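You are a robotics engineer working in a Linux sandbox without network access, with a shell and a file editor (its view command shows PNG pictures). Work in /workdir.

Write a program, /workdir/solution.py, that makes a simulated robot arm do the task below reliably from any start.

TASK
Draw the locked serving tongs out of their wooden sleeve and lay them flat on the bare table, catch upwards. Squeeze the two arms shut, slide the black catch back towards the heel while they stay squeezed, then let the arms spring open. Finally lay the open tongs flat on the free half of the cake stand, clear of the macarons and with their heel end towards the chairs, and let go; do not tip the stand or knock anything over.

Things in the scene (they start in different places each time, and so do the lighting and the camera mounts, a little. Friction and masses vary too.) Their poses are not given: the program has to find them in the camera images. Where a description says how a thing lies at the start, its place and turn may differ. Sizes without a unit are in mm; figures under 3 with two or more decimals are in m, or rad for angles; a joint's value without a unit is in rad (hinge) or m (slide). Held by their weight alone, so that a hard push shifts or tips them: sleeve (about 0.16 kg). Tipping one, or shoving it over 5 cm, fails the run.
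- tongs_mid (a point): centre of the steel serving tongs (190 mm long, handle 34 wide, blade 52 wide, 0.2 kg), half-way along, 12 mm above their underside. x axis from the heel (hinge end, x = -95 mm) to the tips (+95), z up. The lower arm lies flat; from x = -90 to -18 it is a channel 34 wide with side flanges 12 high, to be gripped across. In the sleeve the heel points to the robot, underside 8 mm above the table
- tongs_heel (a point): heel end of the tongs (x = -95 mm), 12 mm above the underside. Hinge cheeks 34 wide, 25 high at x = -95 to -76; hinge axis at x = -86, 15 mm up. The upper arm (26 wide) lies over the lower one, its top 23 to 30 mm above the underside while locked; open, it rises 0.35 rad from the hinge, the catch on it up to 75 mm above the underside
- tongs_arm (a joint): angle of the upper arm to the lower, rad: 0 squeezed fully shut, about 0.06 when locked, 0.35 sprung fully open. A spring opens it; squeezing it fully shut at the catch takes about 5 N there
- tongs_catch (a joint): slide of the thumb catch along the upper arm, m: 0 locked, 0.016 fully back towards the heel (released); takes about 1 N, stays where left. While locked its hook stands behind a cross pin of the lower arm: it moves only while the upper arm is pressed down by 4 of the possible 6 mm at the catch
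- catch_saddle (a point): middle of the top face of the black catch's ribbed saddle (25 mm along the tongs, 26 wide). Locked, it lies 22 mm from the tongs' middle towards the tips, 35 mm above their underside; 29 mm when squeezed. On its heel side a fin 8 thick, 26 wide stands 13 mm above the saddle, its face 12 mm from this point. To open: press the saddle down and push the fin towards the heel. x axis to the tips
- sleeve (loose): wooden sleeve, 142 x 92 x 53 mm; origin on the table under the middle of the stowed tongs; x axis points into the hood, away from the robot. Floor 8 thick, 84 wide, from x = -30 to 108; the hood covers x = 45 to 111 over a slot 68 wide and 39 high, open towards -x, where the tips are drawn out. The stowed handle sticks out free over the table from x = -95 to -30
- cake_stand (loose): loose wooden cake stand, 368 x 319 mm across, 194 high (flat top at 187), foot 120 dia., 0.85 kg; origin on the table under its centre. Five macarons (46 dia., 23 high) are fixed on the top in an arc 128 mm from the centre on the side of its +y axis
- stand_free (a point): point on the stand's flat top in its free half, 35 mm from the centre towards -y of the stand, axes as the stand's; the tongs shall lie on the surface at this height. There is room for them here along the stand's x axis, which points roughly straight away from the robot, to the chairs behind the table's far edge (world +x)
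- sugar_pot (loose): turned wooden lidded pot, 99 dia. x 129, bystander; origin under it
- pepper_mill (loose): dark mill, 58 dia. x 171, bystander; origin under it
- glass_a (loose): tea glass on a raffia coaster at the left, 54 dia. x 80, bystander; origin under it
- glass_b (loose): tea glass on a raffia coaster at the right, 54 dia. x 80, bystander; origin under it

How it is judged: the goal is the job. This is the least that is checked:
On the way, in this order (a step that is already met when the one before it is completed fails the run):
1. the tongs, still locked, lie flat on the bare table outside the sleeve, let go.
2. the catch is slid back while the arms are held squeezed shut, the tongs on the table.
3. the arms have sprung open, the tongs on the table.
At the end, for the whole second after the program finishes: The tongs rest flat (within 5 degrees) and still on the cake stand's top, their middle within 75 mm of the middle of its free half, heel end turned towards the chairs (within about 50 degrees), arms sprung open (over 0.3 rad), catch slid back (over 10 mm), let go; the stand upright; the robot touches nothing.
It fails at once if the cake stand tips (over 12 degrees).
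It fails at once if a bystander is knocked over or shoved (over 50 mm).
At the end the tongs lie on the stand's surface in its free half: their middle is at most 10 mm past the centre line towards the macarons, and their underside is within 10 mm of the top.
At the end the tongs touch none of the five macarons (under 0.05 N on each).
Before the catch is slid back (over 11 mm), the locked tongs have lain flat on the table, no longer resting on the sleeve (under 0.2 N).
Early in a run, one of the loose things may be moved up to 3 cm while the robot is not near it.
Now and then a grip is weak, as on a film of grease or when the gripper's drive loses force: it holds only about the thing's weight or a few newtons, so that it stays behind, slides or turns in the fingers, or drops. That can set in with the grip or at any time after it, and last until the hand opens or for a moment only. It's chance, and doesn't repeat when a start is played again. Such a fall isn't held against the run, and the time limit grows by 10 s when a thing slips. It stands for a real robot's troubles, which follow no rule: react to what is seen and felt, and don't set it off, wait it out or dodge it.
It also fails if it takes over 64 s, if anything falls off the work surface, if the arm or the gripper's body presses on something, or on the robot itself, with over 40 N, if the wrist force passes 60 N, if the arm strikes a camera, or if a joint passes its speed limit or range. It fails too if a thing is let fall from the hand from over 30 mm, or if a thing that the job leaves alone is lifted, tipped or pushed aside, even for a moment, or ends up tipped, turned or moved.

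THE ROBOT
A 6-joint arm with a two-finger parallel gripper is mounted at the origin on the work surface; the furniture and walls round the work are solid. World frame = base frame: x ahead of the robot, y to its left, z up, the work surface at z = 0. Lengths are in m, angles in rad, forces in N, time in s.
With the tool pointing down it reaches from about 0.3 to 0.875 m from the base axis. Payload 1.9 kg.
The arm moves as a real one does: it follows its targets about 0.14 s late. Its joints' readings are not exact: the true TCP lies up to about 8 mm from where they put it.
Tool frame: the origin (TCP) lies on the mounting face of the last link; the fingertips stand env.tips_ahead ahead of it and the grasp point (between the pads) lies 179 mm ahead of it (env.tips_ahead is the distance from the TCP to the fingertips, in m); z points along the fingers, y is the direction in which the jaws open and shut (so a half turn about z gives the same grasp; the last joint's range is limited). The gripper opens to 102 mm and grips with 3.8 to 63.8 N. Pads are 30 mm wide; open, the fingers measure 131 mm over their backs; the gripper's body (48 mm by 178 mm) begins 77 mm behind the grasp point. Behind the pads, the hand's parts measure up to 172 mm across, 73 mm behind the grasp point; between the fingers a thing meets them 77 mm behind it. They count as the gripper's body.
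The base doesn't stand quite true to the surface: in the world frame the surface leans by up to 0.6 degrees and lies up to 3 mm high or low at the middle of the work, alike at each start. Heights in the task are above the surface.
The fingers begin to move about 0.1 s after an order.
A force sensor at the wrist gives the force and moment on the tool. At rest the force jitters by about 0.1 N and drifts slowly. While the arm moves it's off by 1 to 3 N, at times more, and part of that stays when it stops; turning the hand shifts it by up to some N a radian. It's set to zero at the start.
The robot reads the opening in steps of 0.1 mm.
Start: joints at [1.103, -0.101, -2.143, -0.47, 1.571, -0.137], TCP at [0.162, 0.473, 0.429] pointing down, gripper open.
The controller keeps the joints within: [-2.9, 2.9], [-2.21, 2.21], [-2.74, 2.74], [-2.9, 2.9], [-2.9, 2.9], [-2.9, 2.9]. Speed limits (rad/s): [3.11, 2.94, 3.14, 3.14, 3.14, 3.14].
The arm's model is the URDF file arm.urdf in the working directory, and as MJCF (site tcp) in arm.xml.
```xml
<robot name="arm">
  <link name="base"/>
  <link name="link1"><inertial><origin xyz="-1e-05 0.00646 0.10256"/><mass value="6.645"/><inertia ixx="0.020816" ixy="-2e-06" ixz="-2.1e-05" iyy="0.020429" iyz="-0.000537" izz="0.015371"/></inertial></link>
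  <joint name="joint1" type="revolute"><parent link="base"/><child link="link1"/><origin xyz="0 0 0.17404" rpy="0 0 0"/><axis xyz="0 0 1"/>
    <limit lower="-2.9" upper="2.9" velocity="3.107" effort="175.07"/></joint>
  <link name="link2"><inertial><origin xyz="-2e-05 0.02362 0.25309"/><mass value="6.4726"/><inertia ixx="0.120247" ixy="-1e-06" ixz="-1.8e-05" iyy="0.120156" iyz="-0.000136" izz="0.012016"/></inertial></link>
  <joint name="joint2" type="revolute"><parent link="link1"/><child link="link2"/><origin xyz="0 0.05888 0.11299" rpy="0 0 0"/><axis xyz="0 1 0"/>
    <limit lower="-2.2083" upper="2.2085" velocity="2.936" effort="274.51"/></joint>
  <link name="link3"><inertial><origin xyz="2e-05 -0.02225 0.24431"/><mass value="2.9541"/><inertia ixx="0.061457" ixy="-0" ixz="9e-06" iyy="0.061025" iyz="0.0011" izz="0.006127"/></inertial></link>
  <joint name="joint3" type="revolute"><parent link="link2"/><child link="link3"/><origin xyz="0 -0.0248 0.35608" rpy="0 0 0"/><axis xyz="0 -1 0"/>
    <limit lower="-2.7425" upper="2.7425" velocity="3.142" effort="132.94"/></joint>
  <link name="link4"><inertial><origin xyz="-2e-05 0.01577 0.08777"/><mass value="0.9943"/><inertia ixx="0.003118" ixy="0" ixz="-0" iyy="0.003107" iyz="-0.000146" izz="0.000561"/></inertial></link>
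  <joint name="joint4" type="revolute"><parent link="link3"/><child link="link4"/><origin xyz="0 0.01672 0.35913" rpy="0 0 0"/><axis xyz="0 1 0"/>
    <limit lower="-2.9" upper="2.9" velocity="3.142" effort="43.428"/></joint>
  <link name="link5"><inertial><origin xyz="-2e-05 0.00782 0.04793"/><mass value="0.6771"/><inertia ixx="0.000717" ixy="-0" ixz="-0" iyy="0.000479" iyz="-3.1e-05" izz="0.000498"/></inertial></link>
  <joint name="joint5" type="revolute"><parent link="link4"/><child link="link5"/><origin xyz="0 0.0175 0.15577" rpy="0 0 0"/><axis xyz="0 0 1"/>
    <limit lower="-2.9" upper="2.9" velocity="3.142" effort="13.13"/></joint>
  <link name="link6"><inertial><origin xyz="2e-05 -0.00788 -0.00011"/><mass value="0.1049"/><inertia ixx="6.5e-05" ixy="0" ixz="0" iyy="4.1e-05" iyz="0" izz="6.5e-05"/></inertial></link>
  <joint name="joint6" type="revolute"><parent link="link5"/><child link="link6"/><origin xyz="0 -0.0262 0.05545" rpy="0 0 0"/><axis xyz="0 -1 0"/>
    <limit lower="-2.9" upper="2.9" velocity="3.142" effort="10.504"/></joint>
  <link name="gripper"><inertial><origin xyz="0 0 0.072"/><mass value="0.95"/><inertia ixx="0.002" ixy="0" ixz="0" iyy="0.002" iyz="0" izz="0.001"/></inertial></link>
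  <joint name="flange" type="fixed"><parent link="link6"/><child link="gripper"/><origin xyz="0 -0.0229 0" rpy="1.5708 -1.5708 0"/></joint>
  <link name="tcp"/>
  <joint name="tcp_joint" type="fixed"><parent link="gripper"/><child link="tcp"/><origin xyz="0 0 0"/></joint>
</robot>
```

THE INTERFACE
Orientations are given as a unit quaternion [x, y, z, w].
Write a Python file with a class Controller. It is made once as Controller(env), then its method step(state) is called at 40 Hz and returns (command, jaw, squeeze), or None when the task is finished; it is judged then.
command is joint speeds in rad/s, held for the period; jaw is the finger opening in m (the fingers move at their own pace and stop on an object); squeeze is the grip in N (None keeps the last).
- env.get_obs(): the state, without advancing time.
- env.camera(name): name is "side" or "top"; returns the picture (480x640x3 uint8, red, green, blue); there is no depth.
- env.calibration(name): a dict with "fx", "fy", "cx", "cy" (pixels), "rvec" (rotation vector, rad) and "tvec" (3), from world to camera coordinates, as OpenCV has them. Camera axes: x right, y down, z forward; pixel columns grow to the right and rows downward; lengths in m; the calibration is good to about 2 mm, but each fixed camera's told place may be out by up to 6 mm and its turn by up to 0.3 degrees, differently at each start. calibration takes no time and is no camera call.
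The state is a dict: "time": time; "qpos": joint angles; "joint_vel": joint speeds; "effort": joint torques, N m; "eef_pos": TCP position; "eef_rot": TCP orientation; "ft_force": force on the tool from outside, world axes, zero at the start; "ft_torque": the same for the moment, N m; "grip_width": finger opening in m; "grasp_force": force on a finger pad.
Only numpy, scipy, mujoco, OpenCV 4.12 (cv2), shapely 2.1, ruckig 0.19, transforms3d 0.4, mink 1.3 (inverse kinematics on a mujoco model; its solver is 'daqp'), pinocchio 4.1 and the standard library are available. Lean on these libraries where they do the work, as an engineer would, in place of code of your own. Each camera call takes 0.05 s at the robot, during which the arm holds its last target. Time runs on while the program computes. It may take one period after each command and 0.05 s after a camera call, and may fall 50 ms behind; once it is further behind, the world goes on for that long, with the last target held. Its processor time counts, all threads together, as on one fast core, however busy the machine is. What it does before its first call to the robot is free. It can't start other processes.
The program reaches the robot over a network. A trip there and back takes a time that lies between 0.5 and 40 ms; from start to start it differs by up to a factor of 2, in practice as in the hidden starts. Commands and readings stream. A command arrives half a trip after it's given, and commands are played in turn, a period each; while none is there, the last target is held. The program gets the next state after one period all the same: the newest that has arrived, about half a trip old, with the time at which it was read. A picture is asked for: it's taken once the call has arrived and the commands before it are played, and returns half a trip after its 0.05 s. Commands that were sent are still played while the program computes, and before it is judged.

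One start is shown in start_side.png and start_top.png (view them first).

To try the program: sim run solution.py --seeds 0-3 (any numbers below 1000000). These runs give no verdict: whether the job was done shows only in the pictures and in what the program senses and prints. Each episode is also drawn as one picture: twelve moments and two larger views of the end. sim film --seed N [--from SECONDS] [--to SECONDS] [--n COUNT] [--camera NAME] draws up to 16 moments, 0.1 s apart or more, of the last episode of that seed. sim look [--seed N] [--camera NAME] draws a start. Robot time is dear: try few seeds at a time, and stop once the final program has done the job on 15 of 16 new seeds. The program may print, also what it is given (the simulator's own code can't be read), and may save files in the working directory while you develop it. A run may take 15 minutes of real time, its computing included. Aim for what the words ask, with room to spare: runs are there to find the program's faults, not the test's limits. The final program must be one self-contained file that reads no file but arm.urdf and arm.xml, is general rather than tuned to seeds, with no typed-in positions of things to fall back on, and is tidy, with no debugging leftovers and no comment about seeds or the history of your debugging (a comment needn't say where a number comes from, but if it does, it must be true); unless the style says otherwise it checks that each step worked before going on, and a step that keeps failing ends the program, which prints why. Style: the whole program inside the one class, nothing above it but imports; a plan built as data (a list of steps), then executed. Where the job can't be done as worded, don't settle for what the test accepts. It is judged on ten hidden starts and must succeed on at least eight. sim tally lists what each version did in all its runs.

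View /workdir/start_side.png

View /workdir/start_top.png

```bash
cd /workdir; ls -la; cat arm.xml; sim --help; sim run --help; sim look --help; sim film --help; nproc
```

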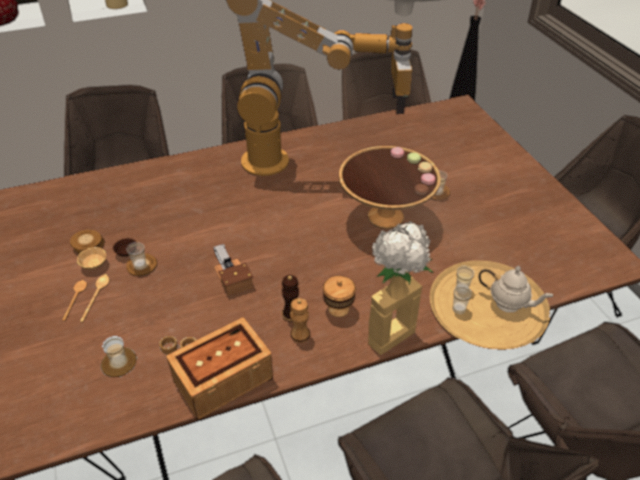

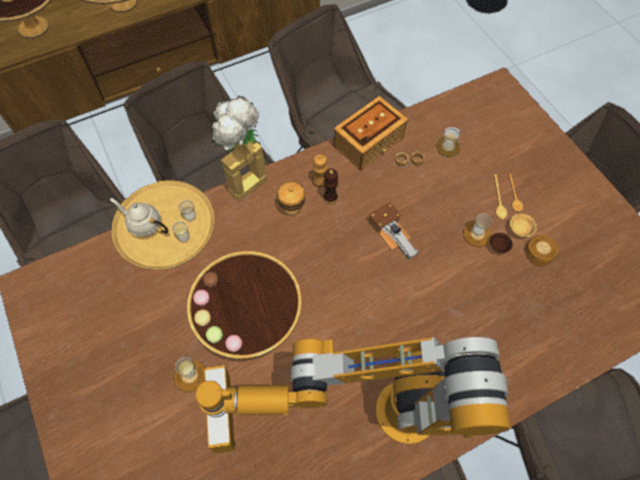

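```text
total 972
drwxr-xr-x  3 agent agent   4096 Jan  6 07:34 .
drwxr-xr-x 23 root  root    4096 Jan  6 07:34 ..
-rw-r--r--  1 agent agent   3049 Jan  1  1970 arm.urdf
-rw-r--r--  1 agent agent   2086 Jan  1  1970 arm.xml
drwxr-xr-x  2 agent agent   4096 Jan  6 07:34 pics
-rw-r--r--  1 agent agent 443812 Jan  1  1970 start_side.png
-rw-r--r--  1 agent agent 525203 Jan  1  1970 start_top.png
<mujoco model="arm">
  <compiler angle="radian" eulerseq="XYZ"/>
  <worldbody>
    <body name="link1" pos="0 0 0.17404" euler="0 0 0">
      <joint name="joint1" axis="0 0 1" range="-2.9 2.9" armature="6.65"/>
      <inertial pos="-1e-05 0.00646 0.10256" mass="6.645" fullinertia="0.020816 0.020429 0.015371 -2e-06 -2.1e-05 -0.000537"/>
      <body name="link2" pos="0 0.05888 0.11299" euler="0 0 0">
        <joint name="joint2" axis="0 1 0" range="-2.2083 2.2085" armature="11.3"/>
        <inertial pos="-2e-05 0.02362 0.25309" mass="6.4726" fullinertia="0.120247 0.120156 0.012016 -1e-06 -1.8e-05 -0.000136"/>
        <body name="link3" pos="0 -0.0248 0.35608" euler="0 0 0">
          <joint name="joint3" axis="0 -1 0" range="-2.7425 2.7425" armature="2.36"/>
          <inertial pos="2e-05 -0.02225 0.24431" mass="2.9541" fullinertia="0.061457 0.061025 0.006127 -0 9e-06 0.0011"/>
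          <body name="link4" pos="0 0.01672 0.35913" euler="0 0 0">
            <joint name="joint4" axis="0 1 0" range="-2.9 2.9" armature="0.246"/>
            <inertial pos="-2e-05 0.01577 0.08777" mass="0.9943" fullinertia="0.003118 0.003107 0.000561 0 -0 -0.000146"/>
            <body name="link5" pos="0 0.0175 0.15577" euler="0 0 0">
              <joint name="joint5" axis="0 0 1" range="-2.9 2.9" armature="0.0996"/>
              <inertial pos="-2e-05 0.00782 0.04793" mass="0.6771" fullinertia="0.000717 0.000479 0.000498 -0 -0 -3.1e-05"/>
              <body name="link6" pos="0 -0.0262 0.05545" euler="0 0 0">
                <joint name="joint6" axis="0 -1 0" range="-2.9 2.9" armature="0.0619"/>
                <inertial pos="2e-05 -0.00788 -0.00011" mass="0.1049" fullinertia="6.5e-05 4.1e-05 6.5e-05 0 0 0"/>
                <body name="gripper" pos="0 -0.0229 0" euler="1.5708 -1.5708 0">
                  <inertial pos="0 0 0.072" mass="0.95" diaginertia="0.002 0.002 0.001"/>
                  <site name="tcp" pos="0 0 0"/>
                </body>
              </body>
            </body>
          </body>
        </body>
      </body>
    </body>
  </worldbody>
</mujoco>usage: sim [-h] {run,look,film,tally} ...

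positional arguments:
  {run,look,film,tally}

options:
  -h, --help            show this help message and exit
usage: sim run [-h] [--seeds SEEDS] [--film] program

positional arguments:
  program

options:
  -h, --help     show this help message and exit
  --seeds SEEDS
  --film
usage: sim look [-h] [--seed SEED] [--camera CAMERA]

options:
  -h, --help       show this help message and exit
  --seed SEED
  --camera CAMERA
usage: sim film [-h] [--seed SEED] [--from START] [--to STOP] [--n N]
                [--camera CAMERA]

options:
  -h, --help       show this help message and exit
  --seed SEED
  --from START
  --to STOP
  --n N
  --camera CAMERA
4
```

```bash
cd /workdir; ls pics; for s in 0 1 2; do sim look --seed $s; done; ls pics; python -c "
import cv2
a=cv2.imread('start_top.png');b=cv2.imread('start_side.png');print(a.shape)
A=cv2.resize(a[190:270,355:435],None,fx=9,fy=9,interpolation=cv2.INTER_CUBIC);B=cv2.resize(b[230:310,195:275],None,fx=9,fy=9,interpolation=cv2.INTER_CUBIC)
cv2.imwrite('z.png',cv2.hconcat([A,B]))"
```

View /workdir/z.png

```text
picture: /workdir/pics/look_1.png
picture: /workdir/pics/look_2.png
picture: /workdir/pics/look_3.png
look_1.png
look_2.png
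look_3.png
(480, 640, 3)
```

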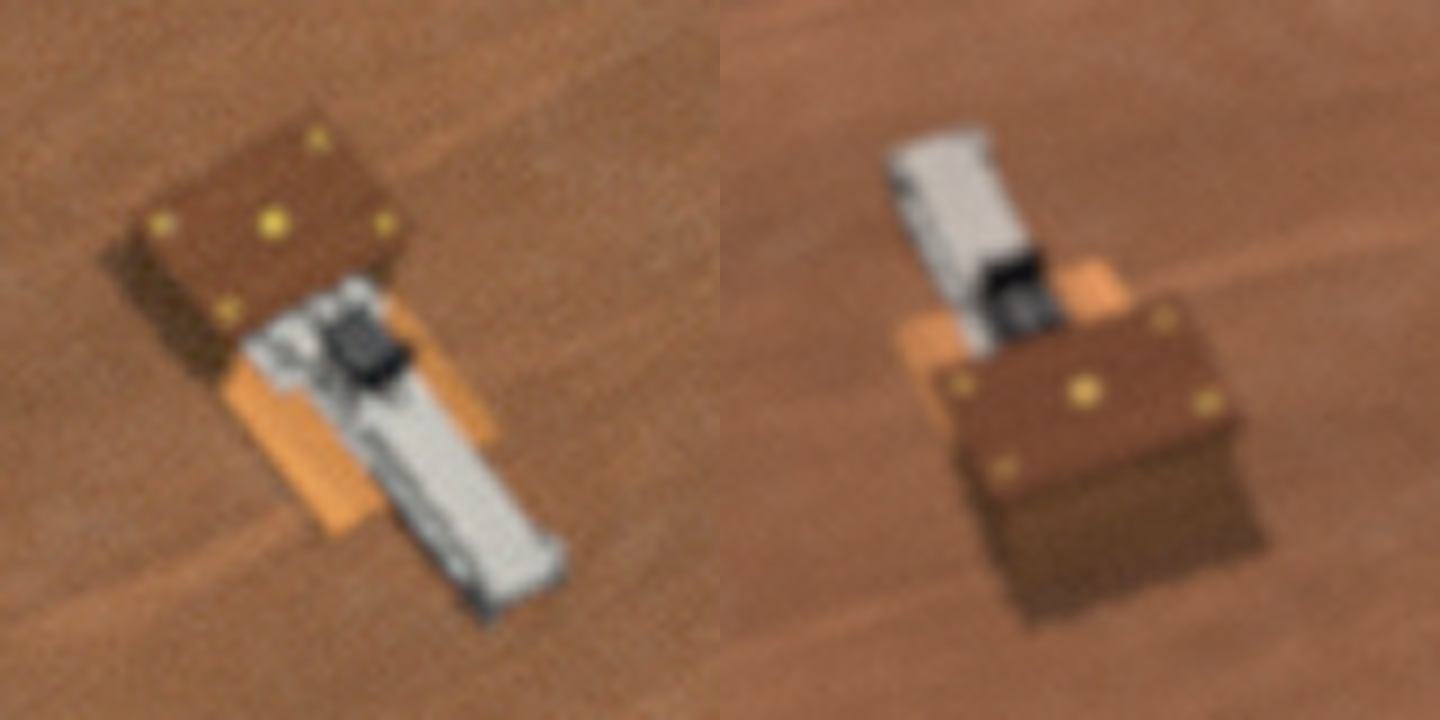

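```bash
cd /workdir; mkdir -p data; cat > grab.py <<'E'
import numpy as np, pickle, time, os
class Controller:
    def __init__(s, env):
        s.env=env
    def step(s, st):
        e=s.env
        d={n:(e.camera(n),e.calibration(n)) for n in('top','side')}
        d['st']=st
        k=len(os.listdir('/workdir/data'))
        pickle.dump(d,open('/workdir/data/s%d.pkl'%time.time_ns(),'wb'))
        print(e.tips_ahead, st, d['top'][1], d['side'][1], [a for a in dir(e) if a[0]!='_'])
        return None
E
sim run grab.py --seeds 0-11 | cut -c1-1800 | head -70; ls data pics
```

View /workdir/pics/look_2.png

```text
seed 0: ran (1.4 s)
  peaks (forces smoothed over 0.04 s; joint_speed as a share of its limit): {'wrist_N': 0.02, 'joint_speed': 0.0}
  printed:
    0.1909 {'time': 0.0, 'qpos': array([ 1.10299855, -0.10128465, -2.14341275, -0.46979259,  1.57080022,
           -0.13700452]), 'joint_vel': array([ 2.57080901e-04, -1.38910079e-04, -9.07382292e-04,  1.79046272e-05,
           -7.25016497e-04, -4.06432773e-04]), 'effort': array([ 1.26307367e-03, -1.87177095e+01,  1.93280927e+01, -4.51188200e+00,
           -2.44450160e-03,  3.92171452e-03]), 'eef_pos': array([0.1622947 , 0.47271729, 0.42878875]), 'eef_rot': array([ 8.13877327e-01,  5.81036233e-01, -6.82455869e-04,  3.55699469e-04]), 'ft_force': array([0., 0., 0.]), 'ft_torque': array([-3.57479820e-05, -5.02985528e-04,  3.04261177e-04]), 'grasp_force': 0.0, 'grip_width': 0.101964} {'fx': 559.4043913516634, 'fy': 559.4043913516634, 'cx': 316.8221157169672, 'cy': 237.9494692376412, 'rvec': array([ 1.51473686, -2.38666027,  0.57796375]), 'tvec': array([0.28081355, 0.52869864, 1.66600635])} {'fx': 644.8345767007863, 'fy': 644.8345767007863, 'cx': 325.9445876204788, 'cy': 230.80767767685353, 'rvec': array([ 1.96548482,  1.35082918, -0.60933103]), 'tvec': array([-0.20707076, -0.25662397,  2.52394407])} ['MotionError', 'calibration', 'camera', 'get_obs', 'tips_ahead']
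seed 1: ran (1.4 s)
  peaks (forces smoothed over 0.04 s; joint_speed as a share of its limit): {'wrist_N': 0.02, 'joint_speed': 0.0}
  printed:
    0.1909 {'time': 0.0, 'qpos': array([ 1.10300063, -0.10128274, -2.14341565, -0.46979467,  1.57080081,
           -0.13699901]), 'joint_vel': array([-0.00015896,  0.00015437, -0.00081865,  0.00024326,  0.00043271,
            0.00011852]), 'effort': array([ 3.37261615e-03, -1.87304659e+01,  1.93329074e+01, -4.51043732e+00,
            8.30525739e-03,  9.08951665e-03]), 'eef_pos': array([0.16229358, 0.47271742, 0.4287867 ]), 'eef_rot': array([ 8.13878321e-01,  5.81034839e-01, -6.83803829e-04,  3.56077668e-04]), 'ft_force': array([0., 0., 0.]), 'ft_torque': array([0.00582989, 0.00388637, 0.00219677]), 'grasp_force': 0.0, 'grip_width': 0.101964} {'fx': 559.4043913516634, 'fy': 559.4043913516634, 'cx': 316.8221157169672, 'cy': 237.9494692376412, 'rvec': array([ 1.45651941, -2.43315668,  0.55978318]), 'tvec': array([0.28086051, 0.49334024, 1.66978598])} {'fx': 644.8345767007863, 'fy': 644.8345767007863, 'cx': 325.9445876204788, 'cy': 230.80767767685353, 'rvec': array([ 1.96561941,  1.37319831, -0.60475423]), 'tvec': array([-0.19496088, -0.28365372,  2.54870095])} ['MotionError', 'calibration', 'camera', 'get_obs', 'tips_ahead']
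seed 2: ran (1.4 s)
  peaks (forces smoothed over 0.04 s; joint_speed as a share of its limit): {'wrist_N': 0.02, 'joint_speed': 0.0}
  printed:
    0.1909 {'time': 0.0, 'qpos': array([ 1.10300343, -0.10128267, -2.14341431, -0.46979279,  1.57079854,
           -0.13699734]), 'joint_vel': array([-2.33991024e-04, -2.21258281e-04,  7.77018864e-05,  4.85372082e-04,
            1.41188495e-04, -8.48819063e-04]), 'effort': array([ 1.29802044e-03, -1.87390409e+01,  1.93277125e+01, -4.51207593e+00,
           -1.56180217e-03, -6.97685151e-03]), 'eef_pos': array([0.16229244, 0.47271801, 0.42878698]), 'eef_rot': array([ 8.13877992e-01,  5.81035300e-01, -6.83547362e-04,  3.57223822e-04]), 'ft_force': array([0., 0., 0.]), 'ft_torque': array([-8.94953995e-05,  8.46955398e-04,  6.38683520e-04]), 'grasp_force': 0.0, 'grip_width': 0.101964} {'fx': 559.4043913516634, 'fy': 559.4043913516634, 'cx': 316.8221157169672, 'cy': 237.9494692376412, 'rvec': array([ 1.47528203, -2.40899666,  0.55855518]), 'tvec': array([0.28225701, 0.51344571, 1.69287243])} {'fx': 644.8345767007863, 'fy': 644.8345767007863, 'cx': 325.9445876204788, 'cy': 230.80767767685353, 'rvec': array([ 1.97619512,  1.33994336, -0.59696209]), 'tvec': array([-0.24735166, -0.26942013,  2.54779431])} ['MotionError', 'calibration', 'camera', 'get_obs', 'tips_ahead']
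seed 3: ran (1.4 s)
  peaks (forces smoothed over 0.04 s; joint_speed as a share of its limit): {'wrist_N': 0.02, 'joint_speed': 0.0}
  printed:
    0.1909 {'time': 0.0, 'qpos': array([ 1.10300141, -0.10128305, -2.14341639, -0.46979303,  1.57080361,
           -0.13700011]), 'joint_vel': array([-0.00033307,  0.00034892, -0.00023905,  0.00060513, -0.00034221,
           -0.00070753]), 'effort': array([-6.84395509e-03, -1.87534477e+01,  1.93255210e+01, -4.50116212e+00,
            3.02871609e-03, -1.36451962e-03]), 'eef_pos': array([0.16229296, 0.47271736, 0.42878611]), 'eef_rot': array([ 8.13877775e-01,  5.81035602e-01, -6.85374848e-04,  3.55319585e-04]), 'ft_force': array([0., 0., 0.]), 'ft_torque': array([-0.00458955,  0.00071885,  0.00349873]), 'grasp_force': 0.0, 'grip_width': 0.101964} {'fx': 559.4043913516634, 'fy': 559.4043913516634, 'cx': 316.8221157169672, 'cy': 237.9494692376412, 'rvec': array([ 1.50270787, -2.4039179 ,  0.56188735]), 'tvec': array([0.2698069 , 0.52073129, 1.68592401])} {'fx': 644.8345767007863, 'fy': 644.8345767007863, 'cx': 325.9445876204788, 'cy': 230.80767767685353, 'rvec': array([ 1.96007838,  1.37393922, -0.5725104 ]), 'tvec': array([-0.23436978, -0.29471393,  2.52655623])} ['MotionError', 'calibration', 'camera', 'get_obs', 'tips_ahead']
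seed 4: ran (1.4 s)
  peaks (forces smoothed over 0.04 s; joint_speed as a share of its limit): {'wrist_N': 0.02, 'joint_speed': 0.0}
  printed:
    0.1909 {'time': 0.0, 'qpos': array([ 1.10300112, -0.10128265, -2.1434149 , -0.46979136,  1.57080124,
           -0.13700025]), 'joint_vel': array([-1.09526973e-04,  1.90783776e-04, -4.76015284e-04, -2.51083680e-07,
           -5.01046271e-04, -2.63319997e-04]), 'effort': array([-3.98499687e-04, -1.87465887e+01,  1.93254774e+01, -4.50821819e+00,
           -1.02616355e-02, -5.29283122e-03]), 'eef_pos': array([0.16229333, 0.47271752, 0.42878636]), 'eef_rot': array([ 8.13877818e-01,  5.81035542e-01, -6.85077002e-04,  3.56499865e-04]), 'ft_force': array([0., 0., 0.]), 'ft_torque': array([ 0.00081415, -0.00152273,  0.00712564]), 'grasp_force': 0.0, 'grip_width': 0.101964} {'fx': 559.4043913516634, 'fy': 559.4043913516634, 'cx': 316.8221157169672, 'cy': 237.9494692376412, 'rvec': array([ 1.46083776, -2.41420176,  0.57497822]), 'tvec': array([0.28469569, 0.52295161, 1.65597485])} {'fx': 644.8345767007863, 'fy': 644.8345767007863, 'cx': 325.9445876204788, 'cy': 230.80767767685353, 'rvec': array([ 1.93546748,  1.4031968 , -0.58499832]), 'tvec': array([-0.1907844 , -0.27961369,  2.540902  ])} ['MotionError', 'calibration', 'camera', 'get_obs', 'tips_ahead']
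seed 5: ran (1.4 s)
  peaks (forces smoothed over 0.04 s; joint_speed as a share of its limit): {'wrist_N': 0.02, 'joint_speed': 0.0}
  printed:
    0.1909 {'time': 0.0, 'qpos': array([ 1.10300157, -0.10128486, -2.14341544, -0.4697962 ,  1.57080164,
           -0.13700286]), 'joint_vel': array([ 1.19709883e-04,  6.83270156e-04, -5.98202014e-04, -2.68680936e-04,
           -3.79367623e-05, -4.15892279e-04]), 'effort': array([ 5.63735354e-04, -1.87644180e+01,  1.93157337e+01, -4.50373449e+00,
           -1.28725690e-02,  4.55949522e-03]), 'eef_pos': array([0.16229302, 0.47271743, 0.42878819]), 'eef_rot': array([ 8.13876930e-01,  5.81036790e-01, -6.82286654e-04,  3.54812313e-04]), 'ft_force': array([0., 0., 0.]), 'ft_torque': array([-0.00685765, -0.00241191, -0.00058505]), 'grasp_force': 0.0, 'grip_width': 0.101964} {'fx': 559.4043913516634, 'fy': 559.4043913516634, 'cx': 316.8221157169672, 'cy': 237.9494692376412, 'rvec': array([ 1.48768409, -2.39593771,  0.57623227]), 'tvec': array([0.27207662, 0.52493819, 1.6909471 ])} {'fx': 644.8345767007863, 'fy': 644.8345767007863, 'cx': 325.9445876204788, 'cy': 230.80767767685353, 'rvec': array([ 1.9711188 ,  1.33335339, -0.60518242]), 'tvec': array([-0.24131142, -0.25738637,  2.54984623])} ['MotionError', 'calibration', 'camera', 'get_obs', 'tips_ahead']
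seed 6: ran (1.4 s)
  peaks (forces smoothed over 0.04 s; joint_speed as a share of its limit): {'wrist_N': 0.02, 'joint_speed': 0.0}
  printed:
    0.1909 {'time': 0.0, 'qpos': array([ 1.10299836, -0.1012852 , -2.14341551, -0.46979392,  1.57079785,
           -0.1369977 ]), 'joint_vel': array([-3.69014889e-04,  5.67029562e-04, -2.60565180e-04, -4.77550576e-05,
           -4.16105753e-04, -2.18435508e-04]), 'effort': array([-3.42347103e-03, -1.87476155e+01,  1.93270689e+01, -4.49910187e+00,
            7.74821072e-03,  4.38047828e-03]), 'eef_pos': array([0.16229462, 0.47271667, 0.42878784]), 'eef_rot': array([ 8.13879361e-01,  5.81033383e-01, -6.82299187e-04,  3.56957467e-04]), 'ft_force': array([0., 0., 0.]), 'ft_torque': array([ 0.0008482 , -0.00458925,  0.00316445]), 'grasp_force': 0.0, 'grip_width': 0.101964} {'fx': 559.4043913516634, 'fy': 559.4043913516634, 'cx': 316.8221157169672, 'cy': 237.9494692376412, 'rvec': array([ 1.55598144, -2.3720671 ,  0.56567369]), 'tvec': array([0.24022192, 0.52476631, 1.6919239 ])} {'fx': 644.8345767007863, 'fy': 644.8345767007863, 'cx': 325.9445876204788, 'cy': 230.80767767685353, 'rvec': array([ 1.97534803,  1.35056228, -0.57874828]), 'tvec': array([-0.25113896, -0.28013231,  2.53521458])} ['MotionError', 'calibration', 'camera', 'get_obs', 'tips_ahead']
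seed 7: ran (1.4 s)
  peaks (forces smoothed over 0.04 s; joint_speed as a share of its limit): {'wrist_N': 0.02, 'joint_speed': 0.0}
  printed:
    0.1909 {'time': 0.0, 'qpos': array([ 1.10299912, -0.10128258, -2.14341596, -0.469797  ,  1.57080126,
           -0.13700219]), 'joint_vel': array([-2.83684256e-04,  7.10433277e-05, -2.73099364e-04,  3.22482560e-04,
            2.75509754e-04, -7.54201842e-04]), 'effort': array([-6.51096761e-04, -1.87366476e+01,  1.93191841e+01, -4.48982456e+00,
           -9.01574984e-03, -1.34980336e-02]), 'eef_pos': array([0.1622943 , 0.47271725, 0.42878695]), 'eef_rot': array([ 8.13877835e-01,  5.81035520e-01, -6.83083595e-04,  3.55443275e-04]), 'ft_force': array([0., 0., 0.]), 'ft_torque': array([ 0.00540808, -0.00188503, -0.0049933 ]), 'grasp_force': 0.0, 'grip_width': 0.101964} {'fx': 559.4043913516634, 'fy': 559.4043913516634, 'cx': 316.8221157169672, 'cy': 237.9494692376412, 'rvec': array([ 1.42418634, -2.44211861,  0.58239185]), 'tvec': array([0.28343993, 0.51069415, 1.66266654])} {'fx': 644.8345767007863, 'fy': 644.8345767007863, 'cx': 325.9445876204788, 'cy': 230.80767767685353, 'rvec': array([ 1.94167423,  1.3689578 , -0.58614114]), 'tvec': array([-0.2087573 , -0.26666051,  2.52474082])} ['MotionError', 'calibration', 'camera', 'get_obs', 'tips_ahead']
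seed 8: ran (1.4 s)
  peaks (forces smoothed over 0.04 s; joint_speed as a share of its limit): {'wrist_N': 0.02, 'joint_speed': 0.0}
  printed:
    0.1909 {'time': 0.0, 'qpos': array([ 1.10300076, -0.10128401, -2.14341922, -0.46979162,  1.57080269,
           -0.13699705]), 'joint_vel': array([-0.00025172,  0.00024323, -0.00027634,  0.00027648, -0.00021127,
           -0.00025966]), 'effort': array([-2.11324856e-03, -1.87554386e+01,  1.93110883e+01, -4.49012004e+00,
           -1.14664825e-02, -3.38876157e-03]), 'eef_pos': array([0.16229294, 0.47271651, 0.42878479]), 'eef_rot': array([ 8.13878852e-01,  5.81034092e-01, -6.86609736e-04,  3.56490061e-04]), 'ft_force': array([0., 0., 0.]), 'ft_torque': array([-0.00514104,  0.0018005 ,  0.00109173]), 'grasp_force': 0.0, 'grip_width': 0.101964} {'fx': 559.4043913516634, 'fy': 559.4043913516634, 'cx': 316.8221157169672, 'cy': 237.9494692376412, 'rvec': array([ 1.45894816, -2.40901777,  0.58131996]), 'tvec': array([0.28010738, 0.5202973 , 1.6842403 ])} {'fx': 644.8345767007863, 'fy': 644.8345767007863, 'cx': 325.9445876204788, 'cy': 230.80767767685353, 'rvec': array([ 1.98086284,  1.35438929, -0.60456369]), 'tvec': array([-0.22404711, -0.29487683,  2.54933966])} ['MotionError', 'calibration', 'camera', 'get_obs', 'tips_ahead']
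seed 9: ran (1.4 s)
  peaks (forces smoothed over 0.04 s; joint_speed as a share of its limit): {'wrist_N': 0.02, 'joint_speed': 0.0}
  printed:
    0.1909 {'time': 0.0, 'qpos': array([ 1.10300326, -0.10128568, -2.1434122 , -0.46978907,  1.57079796,
           -0.13699873]), 'joint_vel': array([-0.00047352, -0.00014209, -0.0004821 ,  0.00023049, -0.00012051,
           -0.00069404]), 'effort': array([-6.80899987e-03, -1.87412752e+01,  1.93280747e+01, -4.51695262e+00,
           -1.11202617e-02,  1.27849616e-02]), 'eef_pos': array([0.16229248, 0.47271782, 0.42878881]), 'eef_rot': array([ 8.13877637e-01,  5.81035797e-01, -6.82791083e-04,  3.57158444e-04]), 'ft_force': array([0., 0., 0.]), 'ft_torque': array([ 0.00111182, -0.00275512, -0.00260692]), 'grasp_force': 0.0, 'grip_width': 0.101964} {'fx': 559.4043913516634, 'fy': 559.4043913516634, 'cx': 316.8221157169672, 'cy': 237.9494692376412, 'rvec': array([ 1.55561384, -2.35389976,  0.57448617]), 'tvec': array([0.26041281, 0.53469587, 1.68607713])} {'fx': 644.8345767007863, 'fy': 644.8345767007863, 'cx': 325.9445876204788, 'cy': 230.80767767685353, 'rvec': array([ 1.94795643,  1.36499282, -0.57827065]), 'tvec': array([-0.23086831, -0.27936227,  2.54251239])} ['MotionError', 'calibration', 'camera', 'get_obs', 'tips_ahead']
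data:
s1799220913684941616.pkl
s1799220913881666074.pkl
s1799220913921823779.pkl
s1799220914856528291.pkl
s1799220921467713886.pkl
s1799220921680660328.pkl
s1799220921800311797.pkl
s1799220922257650381.pkl
s1799220927892303256.pkl
s1799220928049067204.pkl
s1799220928831996081.pkl
s1799220929054112783.pkl

pics:
look_1.png
look_2.png
look_3.png
```

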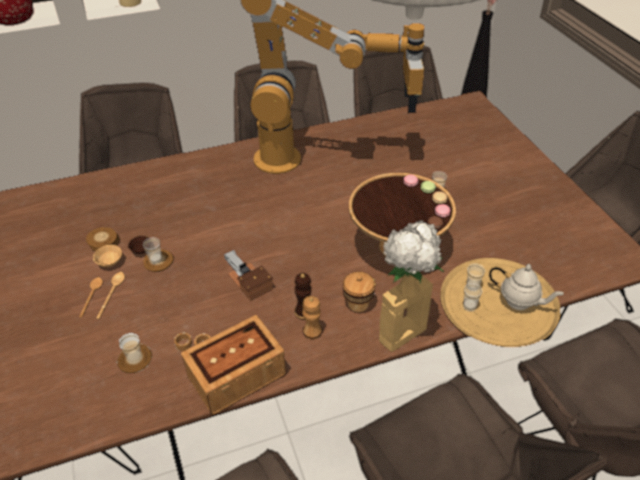

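```bash
cd /workdir; cat > util.py <<'E'
import numpy as np, cv2, pickle, glob
def load(): return [pickle.load(open(f,'rb')) for f in sorted(glob.glob('/workdir/data/s*.pkl'))]
def proj(c,P):
    R=cv2.Rodrigues(np.array(c['rvec']))[0]; p=P@R.T+c['tvec']
    return np.stack([c['fx']*p[...,0]/p[...,2]+c['cx'],c['fy']*p[...,1]/p[...,2]+c['cy']],-1)
def rect(img,c,z,x0,x1,y0,y1,res):
    xs=np.arange(x1,x0,-res); ys=np.arange(y1,y0,-res)
    X,Y=np.meshgrid(xs,ys,indexing='ij'); uv=proj(c,np.stack([X,Y,X*0+z],-1)).astype(np.float32)
    return cv2.remap(img,uv[...,0],uv[...,1],cv2.INTER_CUBIC)[...,::-1].copy()
E
python -c "
from util import *
D=load();T=[]
for n in('top','side'):
  c=D[0][n][1];print(-cv2.Rodrigues(c['rvec'])[0].T@c['tvec'])
for d in D:
  r=rect(*d['top'],0,0,.9,-.6,.7,.0025)
  for x in np.arange(0,.9,.1):
    for y in np.arange(-.6,.7,.1): cv2.circle(r,(int((.7-y)/.0025),int((.9-x)/.0025)),1,(255,255,0) if abs(y)>.01 else (0,0,255),-1)
  T.append(r)
cv2.imwrite('z.png',cv2.vconcat([cv2.hconcat(T[i:i+3]) for i in range(0,12,3)]))
T=[rect(*d[n],0.03,.3,.65,-.35,0.0,.0012) for d in D for n in('top','side')]
cv2.imwrite('z2.png',cv2.vconcat([cv2.hconcat(T[i:i+6]) for i in range(0,24,6)]))
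"
```

View /workdir/z.png

View /workdir/z2.png

```text
[-0.16384048  0.35684336  1.74783629]
[ 2.01402788 -0.52668194  1.51371191]
```

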